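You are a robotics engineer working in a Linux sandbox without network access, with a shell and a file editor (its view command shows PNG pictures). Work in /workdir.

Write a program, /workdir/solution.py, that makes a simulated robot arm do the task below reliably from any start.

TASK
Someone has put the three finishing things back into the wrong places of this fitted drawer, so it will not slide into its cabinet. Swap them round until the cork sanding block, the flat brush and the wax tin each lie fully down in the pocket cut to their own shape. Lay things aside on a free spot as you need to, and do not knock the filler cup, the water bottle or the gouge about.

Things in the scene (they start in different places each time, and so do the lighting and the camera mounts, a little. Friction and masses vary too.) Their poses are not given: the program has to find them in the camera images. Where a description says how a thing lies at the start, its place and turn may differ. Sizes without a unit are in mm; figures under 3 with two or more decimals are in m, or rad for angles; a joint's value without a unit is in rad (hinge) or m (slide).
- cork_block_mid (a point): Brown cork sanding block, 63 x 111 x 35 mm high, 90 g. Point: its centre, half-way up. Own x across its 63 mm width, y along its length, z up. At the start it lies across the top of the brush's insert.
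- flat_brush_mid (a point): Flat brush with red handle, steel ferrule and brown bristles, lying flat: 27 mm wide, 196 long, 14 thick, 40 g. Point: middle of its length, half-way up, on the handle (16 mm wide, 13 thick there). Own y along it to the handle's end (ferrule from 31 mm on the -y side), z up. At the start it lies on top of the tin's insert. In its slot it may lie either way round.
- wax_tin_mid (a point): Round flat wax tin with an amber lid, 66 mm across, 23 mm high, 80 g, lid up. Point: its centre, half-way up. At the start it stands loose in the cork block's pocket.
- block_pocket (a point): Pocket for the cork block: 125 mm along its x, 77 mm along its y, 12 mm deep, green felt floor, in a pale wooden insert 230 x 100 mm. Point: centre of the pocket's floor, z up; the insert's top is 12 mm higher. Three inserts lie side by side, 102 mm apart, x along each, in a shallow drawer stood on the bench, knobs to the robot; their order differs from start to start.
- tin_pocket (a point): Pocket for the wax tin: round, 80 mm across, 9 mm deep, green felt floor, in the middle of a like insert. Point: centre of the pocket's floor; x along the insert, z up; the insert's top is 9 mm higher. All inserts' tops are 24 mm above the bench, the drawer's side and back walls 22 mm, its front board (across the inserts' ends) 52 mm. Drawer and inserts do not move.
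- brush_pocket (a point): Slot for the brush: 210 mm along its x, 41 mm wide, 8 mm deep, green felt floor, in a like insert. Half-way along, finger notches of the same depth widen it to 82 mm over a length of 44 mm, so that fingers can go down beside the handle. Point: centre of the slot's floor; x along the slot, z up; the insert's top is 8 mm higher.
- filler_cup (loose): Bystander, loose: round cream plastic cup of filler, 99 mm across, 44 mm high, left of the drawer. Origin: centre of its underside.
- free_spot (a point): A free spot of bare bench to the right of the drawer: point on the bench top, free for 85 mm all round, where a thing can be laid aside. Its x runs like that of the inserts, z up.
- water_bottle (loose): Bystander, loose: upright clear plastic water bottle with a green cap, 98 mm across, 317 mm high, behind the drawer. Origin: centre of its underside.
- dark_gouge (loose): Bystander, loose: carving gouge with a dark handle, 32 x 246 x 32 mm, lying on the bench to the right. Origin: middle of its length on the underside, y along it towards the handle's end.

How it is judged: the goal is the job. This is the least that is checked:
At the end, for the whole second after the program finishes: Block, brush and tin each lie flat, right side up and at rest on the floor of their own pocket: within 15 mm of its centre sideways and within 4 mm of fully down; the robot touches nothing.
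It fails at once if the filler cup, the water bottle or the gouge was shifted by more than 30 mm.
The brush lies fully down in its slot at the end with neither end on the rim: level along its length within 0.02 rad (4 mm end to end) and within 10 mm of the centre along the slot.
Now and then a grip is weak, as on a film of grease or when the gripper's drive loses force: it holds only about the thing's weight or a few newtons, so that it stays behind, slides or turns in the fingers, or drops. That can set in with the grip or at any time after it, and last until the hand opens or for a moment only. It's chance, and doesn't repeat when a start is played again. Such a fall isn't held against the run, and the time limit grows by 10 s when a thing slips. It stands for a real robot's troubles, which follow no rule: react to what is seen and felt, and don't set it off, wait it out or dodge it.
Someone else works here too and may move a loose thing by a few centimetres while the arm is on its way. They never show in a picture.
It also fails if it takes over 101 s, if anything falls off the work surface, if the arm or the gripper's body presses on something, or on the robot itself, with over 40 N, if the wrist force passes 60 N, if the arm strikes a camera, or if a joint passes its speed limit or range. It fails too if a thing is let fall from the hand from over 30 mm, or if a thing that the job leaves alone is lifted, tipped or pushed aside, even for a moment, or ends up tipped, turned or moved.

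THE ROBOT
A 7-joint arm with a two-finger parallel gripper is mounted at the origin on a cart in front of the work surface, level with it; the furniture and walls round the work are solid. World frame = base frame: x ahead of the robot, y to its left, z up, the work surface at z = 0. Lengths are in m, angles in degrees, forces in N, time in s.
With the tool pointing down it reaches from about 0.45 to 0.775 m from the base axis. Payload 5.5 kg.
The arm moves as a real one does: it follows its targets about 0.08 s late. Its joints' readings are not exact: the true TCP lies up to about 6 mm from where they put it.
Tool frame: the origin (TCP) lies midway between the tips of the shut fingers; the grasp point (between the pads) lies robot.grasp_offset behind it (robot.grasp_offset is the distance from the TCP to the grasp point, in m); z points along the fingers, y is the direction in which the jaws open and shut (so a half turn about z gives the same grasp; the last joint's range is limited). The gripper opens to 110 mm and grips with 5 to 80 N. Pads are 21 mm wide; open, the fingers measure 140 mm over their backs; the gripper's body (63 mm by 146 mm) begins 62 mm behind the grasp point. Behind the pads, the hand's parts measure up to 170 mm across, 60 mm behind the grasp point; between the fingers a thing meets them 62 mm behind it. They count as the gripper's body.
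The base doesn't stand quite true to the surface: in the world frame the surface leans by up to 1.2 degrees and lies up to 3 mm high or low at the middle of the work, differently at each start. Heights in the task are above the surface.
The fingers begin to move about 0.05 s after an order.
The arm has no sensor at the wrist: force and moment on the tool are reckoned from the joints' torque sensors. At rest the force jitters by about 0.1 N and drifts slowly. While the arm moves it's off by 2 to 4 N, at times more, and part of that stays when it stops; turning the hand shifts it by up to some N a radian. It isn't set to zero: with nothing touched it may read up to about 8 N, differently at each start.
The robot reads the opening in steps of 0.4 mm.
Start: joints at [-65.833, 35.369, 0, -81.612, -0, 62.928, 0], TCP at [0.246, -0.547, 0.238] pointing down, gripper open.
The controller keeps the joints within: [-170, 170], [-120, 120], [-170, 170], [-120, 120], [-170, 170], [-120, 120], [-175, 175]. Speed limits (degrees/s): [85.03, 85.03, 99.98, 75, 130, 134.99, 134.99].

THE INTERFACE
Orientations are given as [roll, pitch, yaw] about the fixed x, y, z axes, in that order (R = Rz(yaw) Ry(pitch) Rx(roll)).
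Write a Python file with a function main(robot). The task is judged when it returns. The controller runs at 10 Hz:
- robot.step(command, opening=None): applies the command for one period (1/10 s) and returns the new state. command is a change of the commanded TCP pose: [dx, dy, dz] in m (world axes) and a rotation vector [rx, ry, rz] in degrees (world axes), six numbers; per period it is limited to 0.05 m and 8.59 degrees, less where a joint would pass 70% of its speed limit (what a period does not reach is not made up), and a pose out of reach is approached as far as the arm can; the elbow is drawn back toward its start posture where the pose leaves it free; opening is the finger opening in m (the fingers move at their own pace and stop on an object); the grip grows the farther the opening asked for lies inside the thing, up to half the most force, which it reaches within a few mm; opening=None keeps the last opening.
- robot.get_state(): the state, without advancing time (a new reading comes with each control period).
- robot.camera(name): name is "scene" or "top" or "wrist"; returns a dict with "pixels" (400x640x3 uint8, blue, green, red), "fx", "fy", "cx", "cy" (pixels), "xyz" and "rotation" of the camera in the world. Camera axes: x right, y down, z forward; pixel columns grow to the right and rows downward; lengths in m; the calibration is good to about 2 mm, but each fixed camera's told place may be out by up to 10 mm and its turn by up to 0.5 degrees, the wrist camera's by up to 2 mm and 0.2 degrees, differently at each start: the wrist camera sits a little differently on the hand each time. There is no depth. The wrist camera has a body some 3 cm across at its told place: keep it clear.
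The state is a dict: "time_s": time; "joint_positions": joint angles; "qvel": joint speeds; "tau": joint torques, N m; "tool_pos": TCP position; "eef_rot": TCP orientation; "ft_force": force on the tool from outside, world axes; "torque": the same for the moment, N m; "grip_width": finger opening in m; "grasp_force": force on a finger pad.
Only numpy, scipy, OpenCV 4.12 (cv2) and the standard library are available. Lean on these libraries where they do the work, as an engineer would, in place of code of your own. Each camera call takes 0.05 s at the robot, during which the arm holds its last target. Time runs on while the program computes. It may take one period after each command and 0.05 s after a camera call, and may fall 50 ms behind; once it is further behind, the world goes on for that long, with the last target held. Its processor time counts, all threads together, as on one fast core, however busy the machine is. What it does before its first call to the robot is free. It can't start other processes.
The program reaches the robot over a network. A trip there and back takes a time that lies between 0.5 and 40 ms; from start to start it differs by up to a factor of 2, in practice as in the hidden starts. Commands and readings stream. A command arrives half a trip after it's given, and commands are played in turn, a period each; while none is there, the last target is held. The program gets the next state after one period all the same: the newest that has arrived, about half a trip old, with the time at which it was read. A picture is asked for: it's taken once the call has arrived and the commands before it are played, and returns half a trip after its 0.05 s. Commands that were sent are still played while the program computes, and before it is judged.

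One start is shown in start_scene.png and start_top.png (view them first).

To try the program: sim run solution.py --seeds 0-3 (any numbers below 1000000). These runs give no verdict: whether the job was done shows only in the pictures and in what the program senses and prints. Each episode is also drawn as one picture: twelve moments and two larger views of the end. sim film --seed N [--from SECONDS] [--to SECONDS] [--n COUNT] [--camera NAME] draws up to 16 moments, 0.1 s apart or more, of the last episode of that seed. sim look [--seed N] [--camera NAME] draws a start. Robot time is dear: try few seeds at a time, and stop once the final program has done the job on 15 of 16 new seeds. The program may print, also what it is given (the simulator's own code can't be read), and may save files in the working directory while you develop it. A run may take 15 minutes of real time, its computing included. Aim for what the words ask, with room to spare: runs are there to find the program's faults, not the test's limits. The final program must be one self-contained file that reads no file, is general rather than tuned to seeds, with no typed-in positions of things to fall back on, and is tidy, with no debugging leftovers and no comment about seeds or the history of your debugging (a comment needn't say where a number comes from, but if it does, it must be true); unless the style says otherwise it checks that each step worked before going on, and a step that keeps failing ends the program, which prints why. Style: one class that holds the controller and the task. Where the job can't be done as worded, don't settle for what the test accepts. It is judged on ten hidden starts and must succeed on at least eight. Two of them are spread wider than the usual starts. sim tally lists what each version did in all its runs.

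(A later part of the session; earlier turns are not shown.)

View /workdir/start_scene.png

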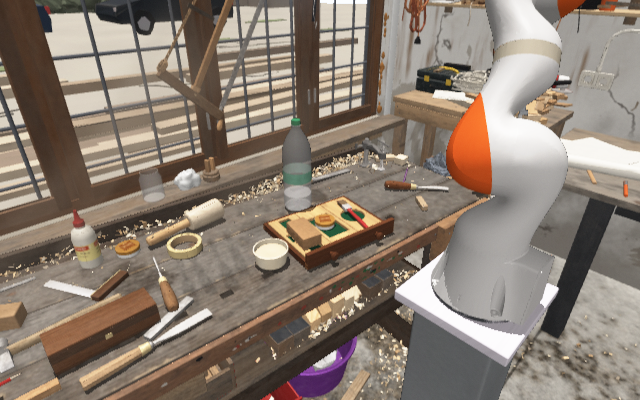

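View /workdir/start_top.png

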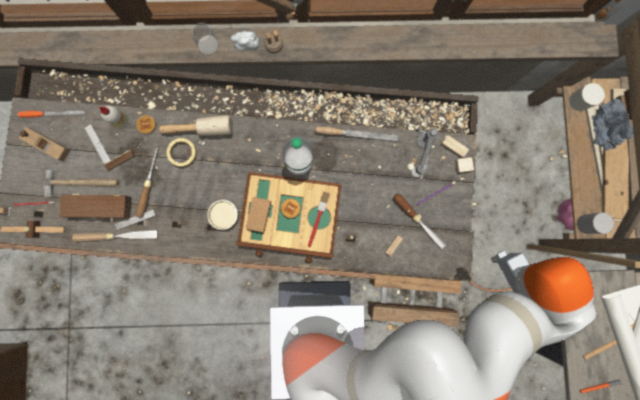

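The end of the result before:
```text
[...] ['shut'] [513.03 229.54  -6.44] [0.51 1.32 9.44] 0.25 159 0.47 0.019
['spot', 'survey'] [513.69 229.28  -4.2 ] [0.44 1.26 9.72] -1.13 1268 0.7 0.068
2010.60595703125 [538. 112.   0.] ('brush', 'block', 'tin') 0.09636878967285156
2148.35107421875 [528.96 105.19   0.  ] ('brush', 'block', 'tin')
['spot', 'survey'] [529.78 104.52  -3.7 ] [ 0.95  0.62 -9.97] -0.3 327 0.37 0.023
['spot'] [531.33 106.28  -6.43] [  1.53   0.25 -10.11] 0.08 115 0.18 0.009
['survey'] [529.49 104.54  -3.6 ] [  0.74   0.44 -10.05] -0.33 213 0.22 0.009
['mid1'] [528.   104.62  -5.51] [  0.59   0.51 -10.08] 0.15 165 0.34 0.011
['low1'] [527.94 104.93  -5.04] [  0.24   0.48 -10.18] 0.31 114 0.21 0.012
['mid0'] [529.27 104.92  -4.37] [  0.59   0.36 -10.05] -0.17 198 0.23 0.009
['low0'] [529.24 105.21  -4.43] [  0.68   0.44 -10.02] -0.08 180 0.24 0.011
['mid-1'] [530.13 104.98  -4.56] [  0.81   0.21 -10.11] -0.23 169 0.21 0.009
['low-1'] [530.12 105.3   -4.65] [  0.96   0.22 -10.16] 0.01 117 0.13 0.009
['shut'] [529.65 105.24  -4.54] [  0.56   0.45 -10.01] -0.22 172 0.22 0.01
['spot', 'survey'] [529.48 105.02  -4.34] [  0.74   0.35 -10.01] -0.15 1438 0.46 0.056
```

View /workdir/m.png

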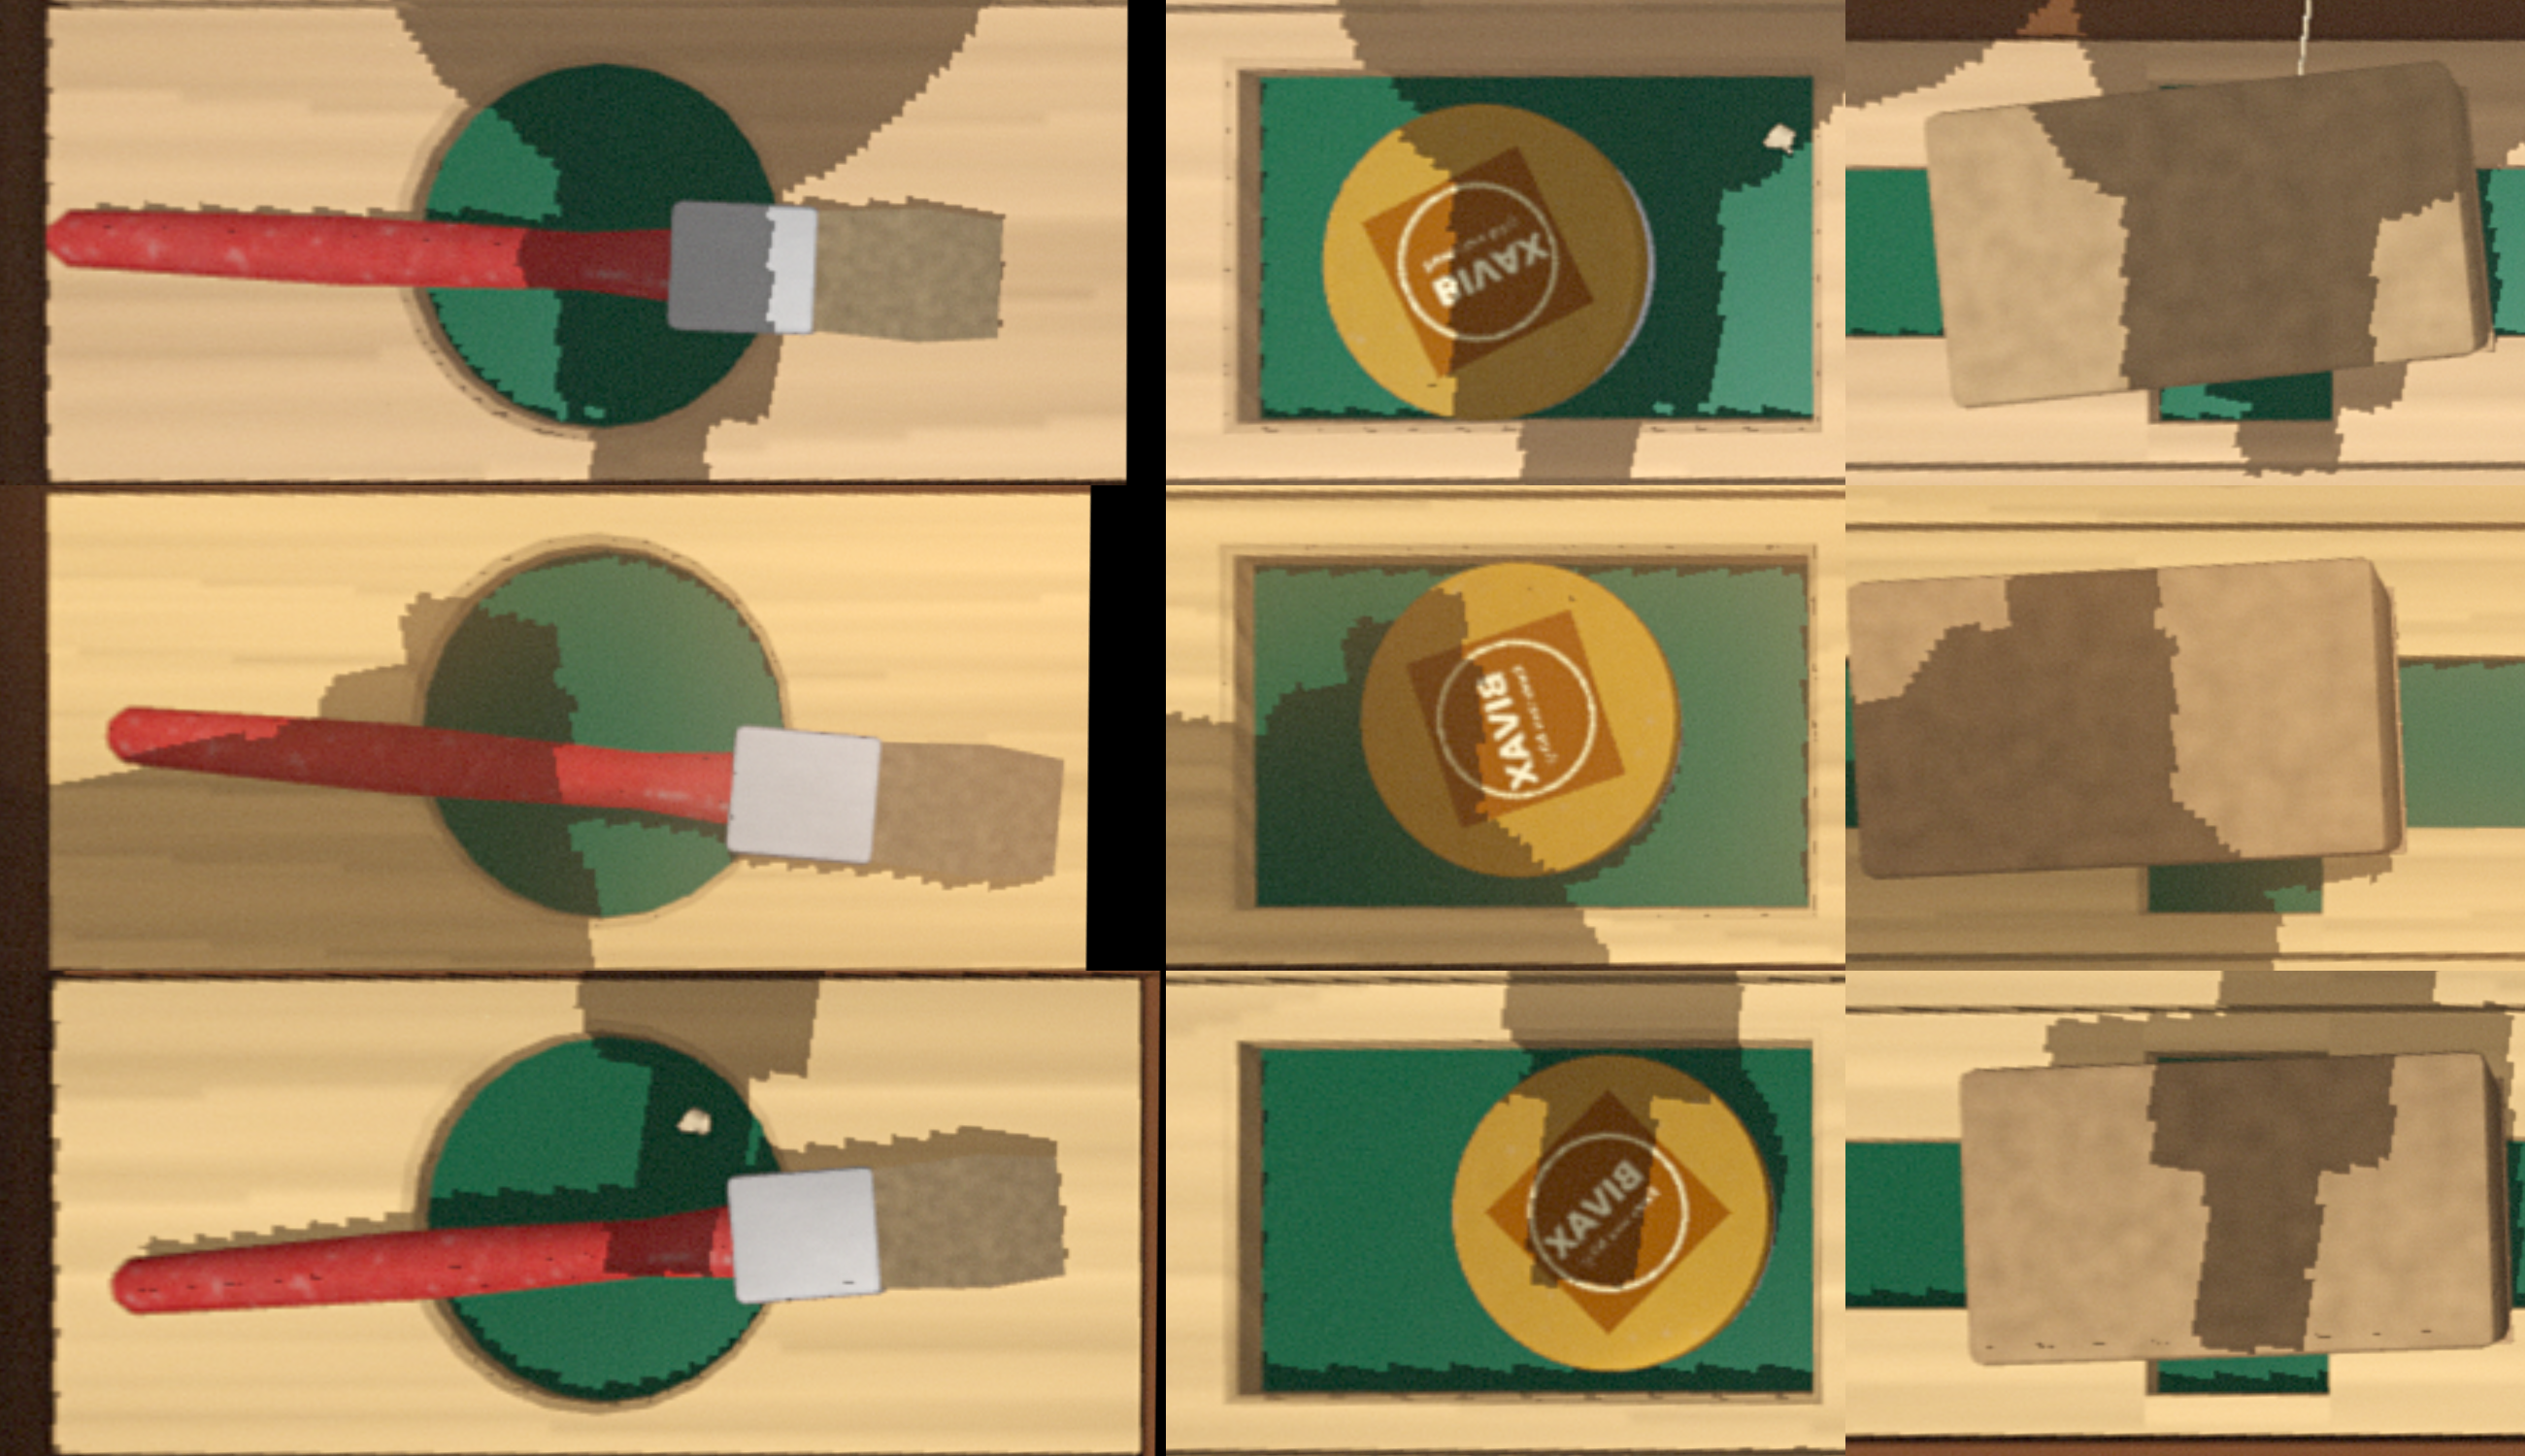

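```bash
cd /workdir; cat > solution.py <<'E'
"""Put the cork block, the brush and the wax tin back into their own pockets of the drawer.

The top camera finds the drawer roughly; everything finer comes from fitting outlines to wrist
pictures. The program then repeats: choose a move, look, pick, carry low, set down by touch,
look again - until all three things are seen lying in their pockets.

Poses are 4x4 matrices in the drawer frame unless said otherwise: origin on the bench under the
middle insert, x along the inserts away from the robot, y to the left, z up. A thing's origin is
the centre of its underside, x along its length. The hand's origin is the TCP, z up the fingers,
x towards the wrist camera. Lengths are in m, angles in degrees, forces in N.
"""
import itertools
from types import SimpleNamespace

import cv2
import numpy as np
from numpy.linalg import inv, norm
from scipy.optimize import least_squares
from scipy.spatial.transform import Rotation


def pose(xyz=(0, 0, 0), rpy=(0, 0, 0)):
    T = np.eye(4)
    T[:3, :3] = Rotation.from_euler("xyz", rpy, degrees=True).as_matrix()
    T[:3, 3] = xyz
    return T


def level(x, y, z, yaw=0.0):
    return pose((x, y, z), (0, 0, yaw))


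def yaw_of(T):
    return np.degrees(np.arctan2(T[1, 0], T[0, 0]))


def tilt_of(T):
    return np.degrees(np.arccos(min(T[2, 2], 1.0)))


def rect(length, width, x=0.0, y=0.0):
    return np.array([[1, -1], [1, 1], [-1, 1], [-1, -1]]) * [length / 2, width / 2] + [x, y]


def disc(diameter):
    a = np.linspace(0, 2 * np.pi, 48, endpoint=False)
    return diameter / 2 * np.c_[np.cos(a), np.sin(a)]


def mirrored(left_side_mm):
    """Anticlockwise polygon from its +y half, listed from +x to -x in mm."""
    half = np.array(left_side_mm) / 1000
    return np.vstack([half, half[::-1] * [1, -1]])


def placed(T, polygon):
    return polygon @ T[:2, :2].T + T[:2, 3]


def depth_inside(polygon, points):
    """Signed distance of each point from the polygon's border, positive inside."""
    border = np.float32(polygon * 1000)
    return np.array([cv2.pointPolygonTest(border, tuple(p), True) for p in points * 1000]) / 1000


def outline(polygon, z_near, z_far, step=0.003):
    """Border samples as rows of x, y, outward normal, and the height at which the border shows
    when that side faces the camera or faces away from it."""
    rows = []
    for a, b in zip(polygon, np.roll(polygon, -1, axis=0)):
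        along, count = (b - a) / norm(b - a), max(1, int(norm(b - a) / step))
        rows += [[*(a + (b - a) * (k + 0.5) / count), along[1], -along[0], z_near, z_far]
                 for k in range(count)]
    return np.array(rows)


def gap(a, b):
    """Distance between two polygons, negative where they overlap."""
    return -max(depth_inside(p, outline(q, 0, 0, 0.008)[:, :2]).max() for p, q in ((a, b), (b, a)))


def ramp(x, low, high):
    return np.clip((x - low) / (high - low), 0, 1)


HANDLE = mirrored([(31, 7.3), (5, 6.0), (-20, 6.5), (-52, 6.7), (-92, 5.6), (-97.5, 1.5)])
SLOT = mirrored([(105, 20.5), (22, 20.5), (22, 41), (-22, 41), (-22, 20.5), (-105, 20.5)])

# In the order in which they are best put home. grip_z: fingertips above the underside.
# edges: outlines to fit, each with the picture cue that shows it.
THINGS = {
    "brush": SimpleNamespace(
        shape=mirrored([(98, 13.5), (31, 13.5), (31, 8), (-98, 7)]), height=0.014, width=0.016,
        grip_z=0.003, pocket=SLOT, depth=0.008,
        edges=[(outline(HANDLE[:], 0.007, 0.007)[:-4], "red"),
               (outline(rect(0.0305, 0.0265, x=0.046), 0.012, 0.0135, 0.002), "steel")]),
    "tin": SimpleNamespace(
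        shape=disc(0.066), height=0.023, width=0.066,
        grip_z=0.014, pocket=disc(0.080), depth=0.009,
        edges=[(outline(disc(0.0655), 0.015, 0.0225), "amber")]),
    "block": SimpleNamespace(
        shape=rect(0.111, 0.063), height=0.035, width=0.063,
        grip_z=0.017, pocket=rect(0.125, 0.077), depth=0.012,
        edges=[(outline(rect(0.1095, 0.062), 0.0345, 0.034), "shade")]),
}
INSERT_TOP, INSERT_PITCH = 0.024, 0.102
DRAWER = rect(0.250, 0.324)
FRONT_BOARD = (rect(0.016, 0.330, x=-0.123), 0.052)     # footprint, height
CUP_SIDE = (rect(0.300, 0.140, y=0.238), 0.044)         # anywhere the cup may stand
GOUGE_HEIGHT, BOTTLE_RADIUS, BOTTLE_CAP_Z = 0.032, 0.049, 0.31

TOOL_FROM_HAND = pose(rpy=(180, 0, 180))
FINGER_WIDTH, FINGER_THICKNESS, WIDE_OPEN = 0.024, 0.015, 0.110
HAND_DISCS = [((0.077, 0), 0.020), ((0, 0), 0.075), ((0, 0.053), 0.032), ((0, -0.053), 0.032)]
PERIOD, NEAREST_REACH = 0.1, 0.44
TOUCH_FORCE, BUMP_FORCE = 6.0, 20.0
MOVES_PER_THING = 6


class DrawerSorter:
    """The arm's controller, its eyes and the task."""

    def __init__(self, robot):
        self.robot = robot
        self.state = robot.get_state()
        self.command = self.hand_in_world()     # commanded hand pose, world frame
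        self.drawer = np.eye(4)                 # drawer frame in the world
        self.pocket_y = {}
        self.drawer_views = []
        self.bottle = None
        self.spot = None
        self.things = {}

    def say(self, text):
        print(f"{self.state['time_s']:5.1f} s  {text}")

    # ---------------------------------------------------------------- motion

    def hand_in_world(self):
        return pose(self.state["tool_pos"], self.state["eef_rot"]) @ TOOL_FROM_HAND

    def hand(self):
        return inv(self.drawer) @ self.hand_in_world()

    def step(self, shift=(0, 0, 0), turn=(0, 0, 0), opening=None):
        self.state = self.robot.step(np.r_[shift, turn], opening)
        self.command[:3, 3] += shift
        rotation = Rotation.from_rotvec(turn, degrees=True).as_matrix()
        self.command[:3, :3] = rotation @ self.command[:3, :3]

    def move(self, target, speed=0.22, opening=None, carrying=False):
        """Go straight to a hand pose. False if stopped by a bump or by losing the load."""
        goal = self.drawer @ target
        shift = goal[:3, 3] - self.command[:3, 3]
        turn = Rotation.from_matrix(goal[:3, :3] @ self.command[:3, :3].T).as_rotvec(degrees=True)
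        seconds = max(norm(shift) / speed, norm(turn) / 40, 0.15 + 2.5 * np.sqrt(norm(shift)) * 0.7)
        progress = (1 - np.cos(np.linspace(0, np.pi, int(np.ceil(seconds / PERIOD)) + 1))) / 2
        unloaded = self.state["ft_force"]
        for share in [*np.diff(progress), 0.0, 0.0]:
            self.step(shift * share, turn * share, opening)
            if norm(self.state["ft_force"] - unloaded) > BUMP_FORCE:
                self.say("bumped into something")
                self.step(self.state["tool_pos"] - self.command[:3, 3] - shift * share)
                return False
            if carrying and not self.holding():
                self.step()
                self.step()
                return False
        if norm(self.state["tool_pos"] - goal[:3, 3]) > 0.001:  # the arm fell short of its orders
            self.step()
            self.command = self.hand_in_world()
            return False
        return True

    def go(self, target, **how):
        """A move that has to arrive."""
        if not any(self.move(target, **how) for _ in range(3)):
            raise RuntimeError("the arm cannot get to where it has to be")

    def rise(self, z, **how):
        target = inv(self.drawer) @ self.command
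        if target[2, 3] >= z:
            return True
        target[2, 3] = z
        return self.move(target, **how)

    def lower(self, z, limit=TOUCH_FORCE, speed=0.025):
        """Lower the fingertips to height z, slowly at the end. True if they met resistance."""
        up, unloaded = self.drawer[:3, 2], self.state["ft_force"]
        left, waited = (inv(self.drawer) @ self.command)[2, 3] - z, 0
        while waited < 2:
            stride = np.clip(min(left, max(0.001, left / 4)), 0, speed * PERIOD)
            waited += stride < 1e-6
            left -= stride
            self.step(-up * stride)
            if (self.state["ft_force"] - unloaded) @ up > limit:
                self.step(up * ((self.state["tool_pos"] - self.command[:3, 3]) @ up))
                return True
        return False

    def set_fingers(self, opening):
        """Order an opening and wait until the fingers stand still."""
        for count in range(12):
            before = self.state["grip_width"]
            self.step(opening=opening)
            if count >= 2 and abs(self.state["grip_width"] - before) < 0.0005:
                break

    def holding(self):
        return self.state["grip_width"] > 0.006

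    # ---------------------------------------------------------------- pictures

    def snap(self, camera="wrist"):
        """Take a picture and derive cues from colour ratios, which shadows hardly change.
        The cues are NaN where the fingers are in the way."""
        shot = self.robot.camera(camera)
        b, g, r = cv2.split(cv2.GaussianBlur(np.float32(shot["pixels"]), (0, 0), 0.8) + 4)
        total, weakest, strongest = r + g + b, cv2.min(cv2.min(r, g), b), cv2.max(cv2.max(r, g), b)
        colourful = 1 - weakest / strongest
        view = SimpleNamespace(
            T=pose(shot["xyz"], shot["rotation"]),
            K=np.array([[shot["fx"], 0, shot["cx"]], [0, shot["fy"], shot["cy"]], [0, 0, 1]]))
        view.cues = {
            "colourful": colourful,
            "felt": ramp((g - r) / (g + r), -0.05, 0.10) * ramp((g - b) / (g + b), 0.02, 0.06),
            "red": ramp((r - 2 * g + b) / total, 0.13, 0.27) * (b < 0.7 * r),
            "amber": ramp((g - b) / (g + b), 0.27, 0.41) * (g < r),
            "steel": 1 - ramp(colourful, 0.12, 0.28),
            "tan": np.float32((g > 0.68 * r) & (g < r) & (b > 0.52 * g) & (b < 0.88 * g)),
            "shade": 5 * np.log(total),
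        }
        if camera == "wrist":
            blind = np.zeros(r.shape, np.uint8)
            inner = self.state["grip_width"] / 2
            for side in (1, -1):
                corners = list(itertools.product(
                    (-0.015, 0.015), (side * (inner - 0.003), side * (inner + 0.020)), (-0.002, 0.07)))
                hull = cv2.convexHull(np.int32(self.project(view, self.hand_in_world(), corners)))
                cv2.fillConvexPoly(blind, hull, 1)
            for cue in view.cues.values():
                cue[blind > 0] = np.nan
        return view

    @staticmethod
    def project(view, frame, points):
        """Pixels of points given in a frame, itself given in the world."""
        P = view.K @ (inv(view.T) @ frame)[:3]
        q = np.asarray(points) @ P[:, :3].T + P[:, 3]
        return q[:, :2] / q[:, 2:]

    @staticmethod
    def flatten(view, image, frame, reach, cell):
        """Map of an image on the xy plane of a world frame: x by column, y by row, both from
        -reach to reach. NaN where nothing is seen."""
        grid = np.array([[cell, 0, -reach], [0, cell, -reach], [0, 0, 0], [0, 0, 1]])
        size = round(2 * reach / cell) + 1
        return cv2.warpPerspective(image, view.K @ (inv(view.T) @ frame)[:3] @ grid, (size, size),
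                                   flags=cv2.INTER_LINEAR | cv2.WARP_INVERSE_MAP, borderValue=np.nan)

    @staticmethod
    def correlate(plan, layers, yaw, reach, cell):
        """Slide a stencil of (polygon, weight) layers, turned by yaw, over a map."""
        half = round(reach / cell)
        stencil = np.zeros((2 * half + 1, 2 * half + 1), np.float32)
        turn = level(0, 0, 0, yaw)
        for polygon, weight in layers:
            cv2.fillPoly(stencil, [np.int32((placed(turn, polygon) / cell + half) * 16)], weight, shift=4)
        return cv2.matchTemplate(np.nan_to_num(plan), stencil, cv2.TM_CCORR)

    def find_edges(self, view, frame, samples, cue, reach):
        """Search across a projected outline for the cue's edge. Returns the model points, the
        search directions and the pixels found, and the number of samples that were in sight."""
        xy, normal = samples[:, :2], samples[:, 2:4]
        near = (((inv(frame) @ view.T)[:2, 3] - xy) * normal).sum(1) > 0
        points = np.c_[xy, np.where(near, samples[:, 4], samples[:, 5])]
        pixels = self.project(view, frame, points)
        along = self.project(view, frame, points + 0.001 * np.cross([0, 0, 1], np.c_[normal, 0 * near]))
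        along -= pixels
        across = np.c_[-along[:, 1], along[:, 0]] / norm(along, axis=1)[:, None]
        offsets = np.arange(-reach - 1, reach + 1.1, 0.5)
        rays = np.float32(pixels[:, None] + offsets[:, None] * across[:, None])
        profile = cv2.remap(view.cues[cue], rays, None, cv2.INTER_LINEAR, borderValue=np.nan)
        in_sight = np.isfinite(profile).all(1)
        fall = np.nan_to_num(profile[:, :-2] - profile[:, 2:])
        fall = abs(fall) if cue == "shade" else np.maximum(fall, 0)
        inner, offsets = fall[:, 1:-1], offsets[2:-2]
        peaks = np.where((inner >= fall[:, :-2]) & (inner >= fall[:, 2:]) & (inner > 0.15), inner, 0)
        best = offsets[(np.minimum(peaks, 0.4) * (1 - 0.5 * abs(offsets) / reach)).argmax(1)]
        weight = inner * (abs(offsets - best[:, None]) < 1.1) + 1e-9
        found = pixels + across * ((weight * offsets).sum(1) / weight.sum(1))[:, None]
        ok = in_sight & peaks.any(1)
        return points[ok], across[ok], found[ok], in_sight.sum()

    def fit(self, guess, edges, views, freedom, reaches=(12, 6, 3)):
        """Fit a world pose to outlines in some views. freedom: how far the guess may be out, in
        mm along and degrees about its axes. Returns the pose and the share of the outline that
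        was confirmed in the worst view."""
        spread = np.r_[freedom, 0.5]    # the last unknown is the edges' common bias in pixels

        def frame(x):
            change = np.eye(4)
            change[:3, :3], change[:3, 3] = cv2.Rodrigues(np.radians(x[3:6]))[0], x[:3] / 1000
            return guess @ change

        def misses(x, matches):
            T = frame(x)
            return [((self.project(view, T, points) - found) * across).sum(1) + x[6]
                    for view, points, across, found, _ in matches]

        def cost(x, matches, scale):
            miss = np.concatenate(misses(x, matches)) / scale
            return np.r_[np.sign(miss) * np.sqrt(np.log1p(miss ** 2)), x / spread]

        x = np.zeros(7)
        for reach in reaches:
            matches = [(view, *self.find_edges(view, frame(x), samples, cue, reach))
                       for view in views for samples, cue in edges]
            x = least_squares(cost, x, method="lm", max_nfev=80, ftol=1e-4,
                              args=(matches, max(reach / 4, 1))).x
        confirmed = np.reshape([(abs(m) < 2).sum() for m in misses(x, matches)], (len(views), -1))
        in_sight = np.reshape([m[-1] for m in matches], (len(views), -1))
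        enough = 0.3 * sum(len(samples) for samples, _ in edges)
        return frame(x), (confirmed.sum(1) / np.maximum(in_sight.sum(1), enough)).min()

    # ---------------------------------------------------------------- the drawer and its surroundings

    def match_drawer(self, view, around, span, yaws):
        """Rough world pose of the drawer, and the order of its pockets, from wood and felt."""
        reach, cell = 0.24, 0.004
        wood, felt = (self.flatten(view, cue, around @ level(0, 0, 0.02), reach + span, cell)
                      for cue in (ramp(view.cues["colourful"], 0.18, 0.32), view.cues["felt"]))
        options = []
        for yaw in yaws:
            body = self.correlate(wood, [(DRAWER * 1.14, -0.3), (DRAWER, 0.3)], yaw, reach, cell)
            for order in itertools.permutations(THINGS):
                rows = dict(zip(order, (INSERT_PITCH, 0, -INSERT_PITCH)))
                layers = [(DRAWER, -1)] + [(THINGS[n].pocket + [0, y], 1) for n, y in rows.items()]
                _, score, _, at = cv2.minMaxLoc(body + self.correlate(felt, layers, yaw, reach, cell))
                options.append((score, around @ level(*(np.array(at) * cell - span), 0, yaw), rows))
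        return max(options, key=lambda option: option[0])[1:]

    def refine_drawer(self, view):
        """Refit the drawer to the felt's borders in the newest views; the share confirmed."""
        self.drawer_views = self.drawer_views[-4:] + [view]
        borders = np.vstack([outline(t.pocket + [0, self.pocket_y[n]], INSERT_TOP - 0.002,
                                     INSERT_TOP - t.depth, 0.005) for n, t in THINGS.items()])
        self.drawer, share = self.fit(self.drawer, [(borders, "felt")], self.drawer_views,
                                      (10, 10, 5, 1, 1, 3), (8, 4, 3))
        return share

    def find_bottle(self, top_view, drawer_by_top):
        """Follow the bottle by its green cap, whenever the arm does not hide that."""
        reach, cell, behind = 0.16, 0.004, 0.22
        plan = self.flatten(top_view, top_view.cues["felt"],
                            drawer_by_top @ level(behind, 0, BOTTLE_CAP_Z), reach + 0.04, cell)
        match = self.correlate(plan, [(disc(0.06), -0.7), (disc(0.034), 1)], 0, 0.04, cell)
        match[:, :round((reach - 0.07) / cell)] = 0     # no nearer than the drawer's back wall allows
        _, score, _, at = cv2.minMaxLoc(match)
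        if score > 30:
            self.bottle = np.array(at) * cell - reach + [behind, 0]

    def find_spot(self, view):
        """The roomiest reachable place of bare bench close to the drawer's right side."""
        reach, cell, centre = 0.20, 0.003, np.array([0, -0.26])
        colour, shade = (self.flatten(view, view.cues[cue], self.drawer @ level(*centre, 0.005), reach, cell)
                         for cue in ("colourful", "shade"))
        axis = np.arange(len(colour)) * cell - reach
        x, y = np.meshgrid(axis + centre[0], axis + centre[1])
        beside = y < DRAWER[:, 1].min()
        clutter = ((colour > np.nanmedian(colour[beside]) + 0.17)
                   | (shade > np.nanpercentile(shade[beside], 85) + 1.5))
        clutter = cv2.morphologyEx(np.uint8(clutter), cv2.MORPH_OPEN, np.ones((4, 4)))  # not shavings
        room = cv2.distanceTransform(np.uint8((clutter == 0) & beside), cv2.DIST_L2, 5) * cell
        radius = norm(placed(self.drawer, np.dstack([x, y])), axis=2)
        allowed = (abs(x) < 0.08) & (y > -0.33) & (radius > NEAREST_REACH + 0.01) & (radius < 0.74)
        merit = np.where(allowed, np.minimum(room, 0.09) - 0.1 * np.hypot(x, y), -1)
        best = np.unravel_index(merit.argmax(), merit.shape)
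        if room[best] < 0.06:
            raise RuntimeError("there is no free spot beside the drawer")
        return level(x[best], y[best], 0)

    def view_from(self, x, y, z):
        """Picture with the open hand at about that place, clear of the bottle and the base."""
        target = level(min(x, self.bottle[0] - BOTTLE_RADIUS - 0.115), y, z)
        target[0, 3] += max(0, NEAREST_REACH - norm((self.drawer @ target)[:2, 3]))
        self.go(target, speed=0.27, opening=WIDE_OPEN)
        return self.snap()

    def find_drawer(self):
        top_view = self.snap("top")
        self.drawer, _ = self.match_drawer(top_view, level(0.56, 0.05, 0), 0.34, range(-32, 33, 4))
        self.drawer_by_top = self.drawer.copy()
        self.find_bottle(top_view, self.drawer_by_top)
        if self.bottle is None:
            raise RuntimeError("the bottle is not to be seen behind the drawer")
        bench_view = self.view_from(0.0, -0.22, 0.26)
        main_view = self.view_from(0.0, 0.0, 0.26)
        self.drawer, self.pocket_y = self.match_drawer(main_view, self.drawer, 0.048, range(-6, 7, 2))
        self.refine_drawer(main_view)
        if self.refine_drawer(bench_view) < 0.25:
            raise RuntimeError("the drawer's pockets are not to be seen")
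        self.spot = self.find_spot(bench_view)
        return main_view

    # ---------------------------------------------------------------- finding the things

    def guess_tin(self, view, plane, reach):
        cell, margin = 0.002, 0.044
        plan = self.flatten(view, view.cues["amber"], plane, reach + margin, cell)
        match = self.correlate(plan, [(disc(0.084), -1), (disc(0.066), 1)], 0, margin, cell)
        return [level(*(np.array(cv2.minMaxLoc(match)[3]) * cell - reach), 0)]

    def guess_brush(self, view, plane, reach):
        """Two guesses, as the ferrule may be at either end of the red handle."""
        cell, reach = 0.001, reach + 0.1
        red = np.uint8(self.flatten(view, view.cues["red"], plane, reach, cell) > 0.6)
        count, labels, stats, _ = cv2.connectedComponentsWithStats(
            cv2.morphologyEx(red, cv2.MORPH_OPEN, np.ones((5, 5))))
        if count < 2:
            return []
        points = np.argwhere(labels == 1 + stats[1:, cv2.CC_STAT_AREA].argmax())[:, ::-1] * cell - reach
        line = cv2.fitLine(np.float32(points), cv2.DIST_L2, 0, 0.001, 0.001).ravel()
        return [level(*(line[2:] + axis * (((points - line[2:]) @ axis).max() - HANDLE[0, 0])), 0,
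                      np.degrees(np.arctan2(axis[1], axis[0]))) for axis in (line[:2], -line[:2])]

    def guess_block(self, view, plane, reach):
        """Cork has nearly the inserts' colour. It is told by four straight edges round a tan area
        that is mottled, where the wood's grain runs smoothly up the picture."""
        cell, reach = 0.002, reach + 0.03
        shade = cv2.GaussianBlur(view.cues["shade"], (0, 0), 1.2)
        mottle = np.uint8(np.clip(np.nan_to_num(abs(cv2.Sobel(shade, -1, 0, 1))) * 1000, 0, 255))
        cork = view.cues["tan"] * np.float32(ramp(cv2.medianBlur(mottle, 15), 40.0, 120.0) + 1) / 2
        (long, wide), options = (27, 15), []    # half the top face, in cells
        for yaw in range(-90, 90, 3):
            frame = plane @ level(0, 0, 0, yaw)
            plan = self.flatten(view, shade, frame, reach, cell)
            dx, dy = (np.nan_to_num(abs(cv2.Sobel(plan, -1, *order))) for order in ((1, 0), (0, 1)))
            ends = cv2.blur(cv2.dilate(ramp(dx - 2 * dy, 0.3, 1.5), np.ones((1, 3))), (1, 2 * wide - 3))
            sides = cv2.blur(cv2.dilate(ramp(dy - 2 * dx, 0.3, 1.5), np.ones((3, 1))), (2 * long - 3, 1))
            inside = cv2.blur(np.nan_to_num(self.flatten(view, cork, frame, reach, cell)),
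                              (2 * long - 1, 2 * wide - 1))
            borders = (np.roll(ends, long, 1) + np.roll(ends, -long, 1)
                       + np.roll(sides, wide, 0) + np.roll(sides, -wide, 0))
            _, score, _, at = cv2.minMaxLoc(borders + 6 * inside)
            options.append((score, level(0, 0, 0, yaw) @ level(*(np.array(at) * cell - reach), 0)))
        return [max(options, key=lambda option: option[0])[1]]

    def inside_pocket(self, name, T, owner, slack):
        pocket = THINGS[owner].pocket + [0, self.pocket_y[owner]]
        return depth_inside(pocket, placed(T, THINGS[name].shape)).min() > -slack

    def resting_height(self, name, T):
        """The height at which a thing would lie flat at this place."""
        for owner, thing in THINGS.items():
            if self.inside_pocket(name, T, owner, 0.003):
                return INSERT_TOP - thing.depth
        return INSERT_TOP if depth_inside(DRAWER, T[None, :2, 3])[0] > 0 else 0.0

    def measure(self, name, guess, views):
        """Pose of a lying thing, or None if the views do not bear the guess out. Where the free
        fit agrees with its lying flat, that stronger knowledge is used."""
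        edges = THINGS[name].edges
        spin = 0.01 if name == "tin" else 5
        world, share = self.fit(self.drawer @ guess, edges, views, (10, 10, 6, 4, 4, spin))
        T = inv(self.drawer) @ world
        rest = self.resting_height(name, T)
        if abs(T[2, 3] - rest) < 0.008 and tilt_of(T) < 8:
            flat, flat_share = self.fit(self.drawer @ level(*T[:2, 3], rest, yaw_of(T)), edges, views,
                                        (10, 10, 0.01, 0.01, 0.01, spin), (6, 3))
            if flat_share > share - 0.06:
                T, share = inv(self.drawer) @ flat, flat_share
        return T, share

    def detect(self, name, view, around, reach):
        """Search one view for a thing within reach of a place. Its pose, or None."""
        thing = THINGS[name]
        search = {"brush": self.guess_brush, "tin": self.guess_tin, "block": self.guess_block}[name]
        outline_z = thing.edges[0][0][0, 5]
        plane = level(*around, 0.014 + outline_z)
        eye, options = (inv(self.drawer) @ view.T)[:3, 3], []
        for guess in search(view, self.drawer @ plane, reach):
            guess = plane @ guess
            ray = guess[:3, 3] - eye
            rest = self.resting_height(name, guess)
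            x, y, _ = eye + ray * (rest + outline_z - eye[2]) / ray[2]
            options.append(self.measure(name, level(x, y, rest, yaw_of(guess)), [view]))
        T, share = max(options, key=lambda option: option[1], default=(None, 0))
        return T if share > 0.5 else None

    def survey(self, names, view=None):
        """Find things from high up: over the drawer, and to its sides if need be."""
        missing = list(names)
        for y in (0.0, -0.22, 0.12, -0.08):
            view = view or self.view_from(0.0, y, 0.26)
            for name in list(missing):
                T = self.detect(name, view, (0, y), 0.21)
                if T is not None:
                    self.things[name] = T
                    missing.remove(name)
            if not missing:
                return
            view = None
        raise RuntimeError(f"cannot find the {' and the '.join(missing)} lying right side up")

    def look_at(self, name):
        """Update a thing's pose from above it, and return the view."""
        for _ in range(3):
            x, y, z = self.things[name][:3, 3]
            self.rise(0.085)
            view = self.view_from(x - (0.03 if name == "block" else 0.0), y, z + THINGS[name].height + 0.125)
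            T = self.detect(name, view, (x, y), 0.10)
            if T is None:
                self.survey([name])
                continue
            self.things[name] = T
            if norm(T[:2, 3] - (x, y)) < 0.04:
                return view
        raise RuntimeError(f"cannot get a clear look at the {name}")

    def in_hand(self, name, expected):
        """Pose of the held thing in the hand, where it can only slide or turn between the pads."""
        hand = self.hand_in_world()
        world, share = self.fit(hand @ expected, THINGS[name].edges, [self.snap()],
                                (8, 2, 4, 0.5, 8, 0.5), (24, 12, 6, 3))
        return inv(hand) @ world, share

    # ---------------------------------------------------------------- planning

    def home(self, name):
        return level(0, self.pocket_y[name], INSERT_TOP - THINGS[name].depth)

    def footprint(self, name):
        return placed(self.things[name], THINGS[name].shape)

    def top_of(self, name):
        T, thing = self.things[name], THINGS[name]
        return T[2, 3] + thing.height + (thing.shape @ T[2, :2]).max()

    def obstacles(self, name):
        return [FRONT_BOARD, CUP_SIDE] + [(self.footprint(n), self.top_of(n)) for n in THINGS if n != name]

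    def clear_height(self, name, area):
        """Height of the tallest obstacle in or next to an area."""
        hull = cv2.convexHull(np.float32(area))[:, 0].astype(float)
        return max([GOUGE_HEIGHT] + [top for shape, top in self.obstacles(name) if gap(hull, shape) < 0.008])

    def seated(self, name):
        T = self.things[name]
        return (self.inside_pocket(name, T, name, 0.0015) and tilt_of(T) < 4
                and T[2, 3] < self.home(name)[2, 3] + 0.004)

    def next_move(self):
        """The thing to move and where to: home if that is free, else out of the way."""
        def covered(name):
            return any(gap(self.footprint(name), self.footprint(n)) < -0.004
                       and self.things[n][2, 3] > self.things[name][2, 3] for n in THINGS if n != name)

        def in_the_way(name, owner):
            landing = placed(self.home(owner), THINGS[owner].shape)
            return name != owner and not self.seated(name) and gap(self.footprint(name), landing) < 0.004

        movable = [n for n in THINGS if not self.seated(n) and not covered(n)]
        for name in movable:
            if not any(in_the_way(n, name) for n in THINGS):
                return name, self.home(name)
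        for name in reversed(movable):  # the block first: then nothing is carried over it
            spot_free = all(gap(self.footprint(n), placed(self.spot, disc(0.12))) > 0
                            for n in THINGS if n != name)
            if spot_free and any(in_the_way(name, n) for n in THINGS):
                return name, self.spot
        raise RuntimeError("the things block each other and the free spot is taken")

    def plan_grasp(self, name):
        """Hand pose and opening: the most central grip that keeps the hand clear of the rest."""
        thing, T = THINGS[name], self.things[name]
        if name == "tin":
            holds = [(0.0, yaw) for yaw in (0, 30, -30, 60, -60, 90, -90)]
        else:
            holds = [(slide, (yaw_of(T) + 90) % 180 - 90) for slide in (0, -0.008, 0.008, -0.02, 0.02, -0.035)]
        obstacles, options = self.obstacles(name), []
        for rank, (slide, yaw) in enumerate(holds):
            for lift, play in itertools.product((0, 0.008) if name == "block" else (0,), (0.020, 0.010)):
                centre = (T @ [slide, 0, thing.grip_z + lift, 1])[:3]
                hand, opening = level(*centre, yaw), thing.width + play
                fingers = [placed(hand, rect(FINGER_WIDTH, FINGER_THICKNESS, y=side * (opening + FINGER_THICKNESS) / 2))
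                           for side in (1, -1)]
                room = [gap(finger, shape) for finger in fingers
                        for shape, top in obstacles if top > centre[2] - 0.002]
                room += [norm(placed(hand, np.array(at)) - self.bottle) - radius - BOTTLE_RADIUS - 0.008
                         for at, radius in HAND_DISCS]
                if min(room) > 0.004:
                    return hand, opening
                options.append((min(room) - 0.0002 * rank, hand, opening))
        return max(options, key=lambda option: option[0])[1:]

    # ---------------------------------------------------------------- handling

    def pick(self, name):
        """Close the hand on a thing. Its pose in the hand, or None if that did not work."""
        thing = THINGS[name]
        high_view = self.look_at(name)
        self.find_bottle(self.snap("top"), self.drawer_by_top)
        grasp, opening = self.plan_grasp(name)
        above = grasp.copy()
        above[2, 3] = 0.008 + max(self.top_of(name), self.clear_height(name, placed(grasp, rect(0.03, 0.14))))
        self.go(above, opening=opening)
        T, share = self.measure(name, self.things[name], [high_view, self.snap()])
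        self.say(f"DBG pick {name} {self.things[name][:3,3]*1e3} -> {T[:3,3]*1e3} yaw {yaw_of(T):.1f} tilt {tilt_of(T):.1f} share {share:.2f}")
        if share < 0.45 or norm(T[:2, 3] - self.things[name][:2, 3]) > 0.006:
            self.say(f"the {name} is no longer where it was")
            return None
        self.things[name] = T
        grasp, opening = self.plan_grasp(name)
        above[:2] = grasp[:2]
        self.go(level(*above[:3, 3], yaw_of(grasp)), opening=opening)
        if self.lower(grasp[2, 3]):
            z = self.hand()[2, 3]
            self.say(f"DBG touch at {(z - grasp[2,3])*1e3:.1f}")
            if z > T[2, 3] + thing.height - 0.006:
                self.say(f"the fingers met something above the {name}")
                return None
            self.rise(z + 0.0015)
        self.set_fingers(0.0)
        self.say(f"DBG width {self.state['grip_width']:.4f} force {self.state['grasp_force']:.1f}")
        if abs(self.state["grip_width"] - thing.width) > 0.006:
            self.say(f"the fingers did not close squarely on the {name}")
            self.set_fingers(opening)
            return None
        held = inv(self.hand()) @ T
        return level(held[0, 3], 0, held[2, 3], 0 if name == "tin" else 180 * round(yaw_of(held) / 180))

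    def set_down(self, name, z):
        """Lower the held thing until it bears on something, expected at hand height z, and let go."""
        touched = self.lower(z - 0.004)
        self.say(f"DBG down {touched} at {(self.hand()[2,3]-z)*1e3:.1f}")
        if touched and self.holding() and self.hand()[2, 3] > z + 0.004:
            self.say(f"the {name} touched early; letting it settle in a light grip")
            self.set_fingers(self.state["grip_width"] - 0.001)
            self.lower(z, 2 * TOUCH_FORCE, speed=0.015)
        self.set_fingers(max(self.state["grip_width"], THINGS[name].width) + 0.010)

    def transfer(self, name, goal):
        """One try at moving a thing. Whatever happens, it ends with an empty hand and a fresh pose."""
        thing = THINGS[name]
        held = self.pick(name)
        if held is None:
            return
        start = self.hand()
        end = goal @ level(-held[0, 3], 0, -held[2, 3])
        load = np.vstack([placed(held, thing.shape), rect(FINGER_WIDTH, thing.width + 2 * FINGER_THICKNESS)])
        z = self.clear_height(name, np.vstack([placed(start, load), placed(end, load)])) + 0.012 - held[2, 3]
        self.say(f"DBG held0 {self.fmt(name, held)}")
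        if self.rise(max(z, start[2, 3] + 0.012), speed=0.10, carrying=True):
            self.say(f"DBG held1 {self.fmt(name, held)}")
            if self.move(level(*end[:2, 3], self.hand()[2, 3]), speed=0.16, carrying=True):
                self.say(f"DBG held2 {self.fmt(name, held)}")
                self.set_down(name, end[2, 3])
        self.things[name] = self.hand() @ held
        self.things[name][2, 3] = goal[2, 3]
        self.refine_drawer(self.look_at(name))
        T = self.things[name]
        self.say(f"DBG placed {name} {(T[:3,3]-goal[:3,3])*1e3} yaw {yaw_of(T):.1f} tilt {tilt_of(T):.1f}")

    def fmt(self, name, held):
        T, share = self.in_hand(name, held)
        d = inv(held) @ T
        return f"{d[:3,3]*1e3} {Rotation.from_matrix(d[:3,:3]).as_euler('xyz',degrees=True)} {share:.2f} w {self.state['grip_width']:.4f} f {self.state['grasp_force']:.1f}"

    def run(self):
        self.survey(THINGS, self.find_drawer())
        self.say(f"DBG bottle {self.bottle} spot {self.spot[:2,3]} {self.pocket_y} {self.drawer[:3,3]}")
        moves = dict.fromkeys(THINGS, 0)
        while not all(map(self.seated, THINGS)):
            name, goal = self.next_move()
            moves[name] += 1
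            if moves[name] > MOVES_PER_THING:
                raise RuntimeError(f"the {name} is still not in its pocket after {MOVES_PER_THING} tries")
            self.say(f"moving the {name} {'aside' if goal is self.spot else 'to its pocket'}")
            self.transfer(name, goal)
        self.say("all three things lie in their pockets")


def main(robot):
    sorter = DrawerSorter(robot)
    try:
        sorter.run()
    except RuntimeError as why:
        sorter.say(f"giving up: {why}")
E
cat > off.py <<'E'
import pickle,glob,time,numpy as np,cv2
from solution import *
import solution as S
np.set_printoptions(precision=1,suppress=True,linewidth=200)
class Fake:
    def get_state(s): return s.st
    def camera(s,n): return s.c
def mk(D,c,st,n):
    D.robot.c=c;D.state=st;return D.snap(n)
def desc(T): return 'None' if T is None else f"{T[:3,3]*1e3} y{yaw_of(T):.1f} t{tilt_of(T):.1f}"
if __name__=='__main__':
  for f in sorted(glob.glob('d/p1*')):
    sh,_=pickle.load(open(f,'rb'))
    R=Fake();R.st=sh[0][3];D=DrawerSorter(R)
    t=time.time();V={(t,n):mk(D,c,s,n) for t,n,c,s in sh};print((time.time()-t)/len(V))
    t=time.time();D.drawer,_=D.match_drawer(V['start','top'],level(.56,.05,0),.34,range(-32,33,4));print(time.time()-t)
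    D.find_bottle(V['start','top'],D.drawer);print(D.bottle*1e3);D.find_bottle(V['survey','top'],D.drawer);print(D.bottle*1e3)
    D.drawer,D.pocket_y=D.match_drawer(V['survey','wrist'],D.drawer,.048,range(-6,7,2))
    print(D.refine_drawer(V['survey','wrist']),D.refine_drawer(V['spot','wrist']),desc(D.drawer),D.pocket_y,desc(D.find_spot(V['spot','wrist'])))
    om=D.measure
    def m(name,g,vs):
        r=om(name,g,vs);w,s=D.fit(D.drawer@g,THINGS[name].edges,vs,(10,10,6,4,4,5));print('      ',desc(g),'| free',desc(inv(D.drawer)@w),round(s,2),'|',round(r[1],2));return r
    D.measure=m
    for n,o in (('block','brush'),('brush','tin'),('tin','block')):
        k=round(D.pocket_y[o]/.102)
        for tag in ('survey',f'mid{k}',f'low{k}'):
            t=time.time();T=D.detect(n,V[tag,'wrist'],(0,0 if tag=='survey' else k*.102),.21 if tag=='survey' else .1);print(n,tag,desc(T),round(time.time()-t,2))
E
OMP_NUM_THREADS=1 python3 off.py
```

```text
0.007131558198195238
0.13084125518798828
[192.   0.]
[192.   0.]
0.7416666666666667 0.6144578313253012 [480.7  15.2   0.5] y-11.6 t0.5 {'tin': 0.102, 'block': 0, 'brush': -0.102} [   1. -250.    0.] y0.0 t0.0
       [   3.1 -103.3   24. ] y-6.0 t0.0 | free [   7.8 -102.2   33.3] y-3.8 t11.6 0.9 | 0.9
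block survey [   7.8 -102.2   33.3] y-3.8 t11.6 0.12
       [   3.2 -103.5   24. ] y-6.0 t0.0 | free [   1.3 -104.    20.7] y-6.1 t0.4 0.94 | 0.93
block mid-1 [   2.4 -104.    24. ] y-6.0 t0.0 0.07
       [   2.6 -103.1   24. ] y-6.0 t0.0 | free [   1.  -103.8   20.8] y-6.1 t0.7 0.91 | 0.91
block low-1 [   1.  -103.8   20.8] y-6.1 t0.7 0.06
       [-12.3 104.5  24. ] y2.5 t0.0 | free [-11.8 105.6  23.6] y2.7 t7.5 1.0 | 1.0
       [-77.8 101.7  24. ] y-177.5 t0.0 | free [-78.4 101.3  25.2] y-177.6 t1.1 0.58 | 0.57
brush survey [-11.5 104.4  24. ] y2.3 t0.0 0.05
       [-13.1 104.6  24. ] y2.4 t0.0 | free [-14.6 104.7  17.5] y2.5 t3.4 1.0 | 0.99
       [-78.8 101.9  24. ] y-177.6 t0.0 | free [-79.5 101.9  28.9] y-177.5 t2.0 0.63 | 0.62
brush mid1 [-12.4 104.9  24. ] y2.5 t0.0 0.05
       [-12.9 104.5  24. ] y2.4 t0.0 | free [-15.6 104.5  12.9] y2.6 t1.2 0.98 | 0.98
       [-56.  102.7  24. ] y-177.6 t0.0 | free [-70.7 102.2  27.2] y-177.4 t3.7 0.79 | 0.9
brush low1 [-15.6 104.5  12.9] y2.6 t1.2 0.04
       [-4.5  4.  12. ] y0.0 t0.0 | free [-6.   3.8  7.8] y0.0 t2.4 1.0 | 1.0
tin survey [-5.7  3.9 12. ] y-0.0 t0.0 0.02
       [-4.7  4.  12. ] y0.0 t0.0 | free [-6.5  3.9  8. ] y-0.0 t1.6 1.0 | 1.0
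tin mid0 [-5.5  3.7 12. ] y-0.0 t0.0 0.01
       [-2.9  3.9 12. ] y0.0 t0.0 | free [-6.7  3.9  8.4] y-0.0 t1.1 1.0 | 1.0
tin low0 [-5.1  3.7 12. ] y0.0 t0.0 0.02
0.011619861309344951
0.1369471549987793
[192.  16.]
[192.  16.]
0.725 0.5448717948717948 [514.5 229.5  -2.2] y9.8 t1.3 {'block': 0.102, 'brush': 0, 'tin': -0.102} [   1. -250.    0.] y0.0 t0.0
       [-15.8  -2.3  24. ] y-3.0 t0.0 | free [-15.8  -2.6  19.6] y-3.4 t0.2 1.0 | 1.0
block survey [-14.8  -2.4  24. ] y-3.4 t0.0 0.12
       [-16.5  -1.9  24. ] y-3.0 t0.0 | free [-16.6  -2.4  19.5] y-3.2 t0.7 0.99 | 0.99
block mid0 [-14.9  -2.   24. ] y-3.0 t0.0 0.07
       [-15.1  -1.6  24. ] y-3.0 t0.0 | free [-16.2  -2.2  20.8] y-2.9 t0.3 0.98 | 0.96
block low0 [-14.9  -1.7  24. ] y-2.9 t0.0 0.07
       [ -2.1 -93.1  24. ] y4.3 t0.0 | free [ -2.5 -94.6  16.4] y3.7 t4.1 1.0 | 1.0
       [-28.9 -95.2  24. ] y-175.7 t0.0 | free [-27.7 -94.5  22.8] y-175.7 t2.0 0.4 | 0.39
brush survey [ -1.2 -92.   24. ] y4.9 t0.0 0.05
       [ -1.1 -92.8  24. ] y4.5 t0.0 | free [ -2.5 -92.7  15.3] y4.9 t4.5 1.0 | 1.0
       [-66.1 -98.   24. ] y-175.5 t0.0 | free [-67.1 -98.   26.9] y-175.1 t1.4 0.55 | 0.55
brush mid-1 [ -2.5 -92.7  15.3] y4.9 t4.5 0.04
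       [ -0.2 -92.8  24. ] y4.3 t0.0 | free [ -2.9 -92.7  15. ] y4.8 t4.7 1.0 | 1.0
       [-66.3 -97.8  24. ] y-175.7 t0.0 | free [-67.5 -97.8  30.3] y-175.1 t2.8 0.9 | 0.87
brush low-1 [ -2.9 -92.7  15. ] y4.8 t4.7 0.04
       [ 3.7 98.4 12. ] y0.0 t0.0 | free [ 2.5 99.2  8.6] y0.0 t2.7 1.0 | 1.0
tin survey [ 2.7 99.2 12. ] y0.0 t0.0 0.02
       [ 3.5 99.8 12. ] y0.0 t0.0 | free [  1.9 100.1   8.3] y-0.0 t2.5 1.0 | 1.0
tin mid1 [  2.2 100.1  12. ] y-0.0 t0.0 0.02
       [ 3.3 99.8 12. ] y0.0 t0.0 | free [ 1.5 99.9  7.9] y-0.0 t1.0 1.0 | 1.0
tin low1 [  2.6 100.3  12. ] y-0.0 t0.0 0.01
0.0037497923924372746
0.1238563060760498
[192.   0.]
[192.   0.]
0.75 0.7142857142857143 [530.  104.5  -2.8] y-10.0 t0.9 {'brush': 0.102, 'block': 0, 'tin': -0.102} [   1. -250.    0.] y0.0 t0.0
       [  9.6 101.3  24. ] y-3.0 t0.0 | free [  8.6 100.1  22.1] y-2.0 t2.1 1.0 | 1.0
block survey [  9.1 100.8  24. ] y-2.0 t0.0 0.11
       [  7.2 100.6  24. ] y-3.0 t0.0 | free [  6.5 101.6  20.4] y-2.1 t0.7 1.0 | 0.98
block mid1 [  7.8 101.6  24. ] y-2.0 t0.0 0.06
       [  8.5 100.9  24. ] y-3.0 t0.0 | free [  6.3 101.3  20.7] y-2.1 t0.3 0.98 | 0.94
block low1 [  7.8 101.7  24. ] y-2.0 t0.0 0.06
       [ -1.1 -93.5  24. ] y-4.6 t0.0 | free [ -1.5 -96.1  19.4] y-5.1 t10.3 1.0 | 1.0
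       [-66.2 -88.3  24. ] y175.4 t0.0 | free [-66.7 -87.1  27.4] y175.3 t0.1 0.55 | 0.56
brush survey [ -1.5 -96.1  19.4] y-5.1 t10.3 0.04
       [ -0.2 -93.8  24. ] y-4.5 t0.0 | free [ -2.2 -93.9  15.2] y-4.5 t3.4 1.0 | 1.0
       [-65.5 -88.6  24. ] y175.5 t0.0 | free [-66.4 -88.3  28.8] y175.7 t1.1 0.53 | 0.54
brush mid-1 [ -2.2 -93.9  15.2] y-4.5 t3.4 0.04
       [ -0.  -93.4  24. ] y-4.5 t0.0 | free [ -3. -94.  12.] y-4.4 t1.9 0.98 | 0.98
       [-55.2 -89.1  24. ] y175.5 t0.0 | free [-66.  -87.9  28.6] y175.6 t1.4 0.93 | 0.96
brush low-1 [ -3. -94.  12.] y-4.4 t1.9 0.04
       [21.7 -0.1 12. ] y0.0 t0.0 | free [21.2 -0.4 10.6] y-0.0 t0.9 1.0 | 1.0
tin survey [21.2 -0.1 12. ] y0.0 t0.0 0.01
       [21.5 -0.1 12. ] y0.0 t0.0 | free [21.   0.   9.4] y-0.0 t1.9 1.0 | 1.0
tin mid0 [21.1  0.3 12. ] y0.0 t0.0 0.01
       [21.3  1.8 12. ] y0.0 t0.0 | free [20.4  0.4  8.7] y0.0 t0.7 1.0 | 1.0
tin low0 [21.4  0.6 12. ] y-0.0 t0.0 0.01
```

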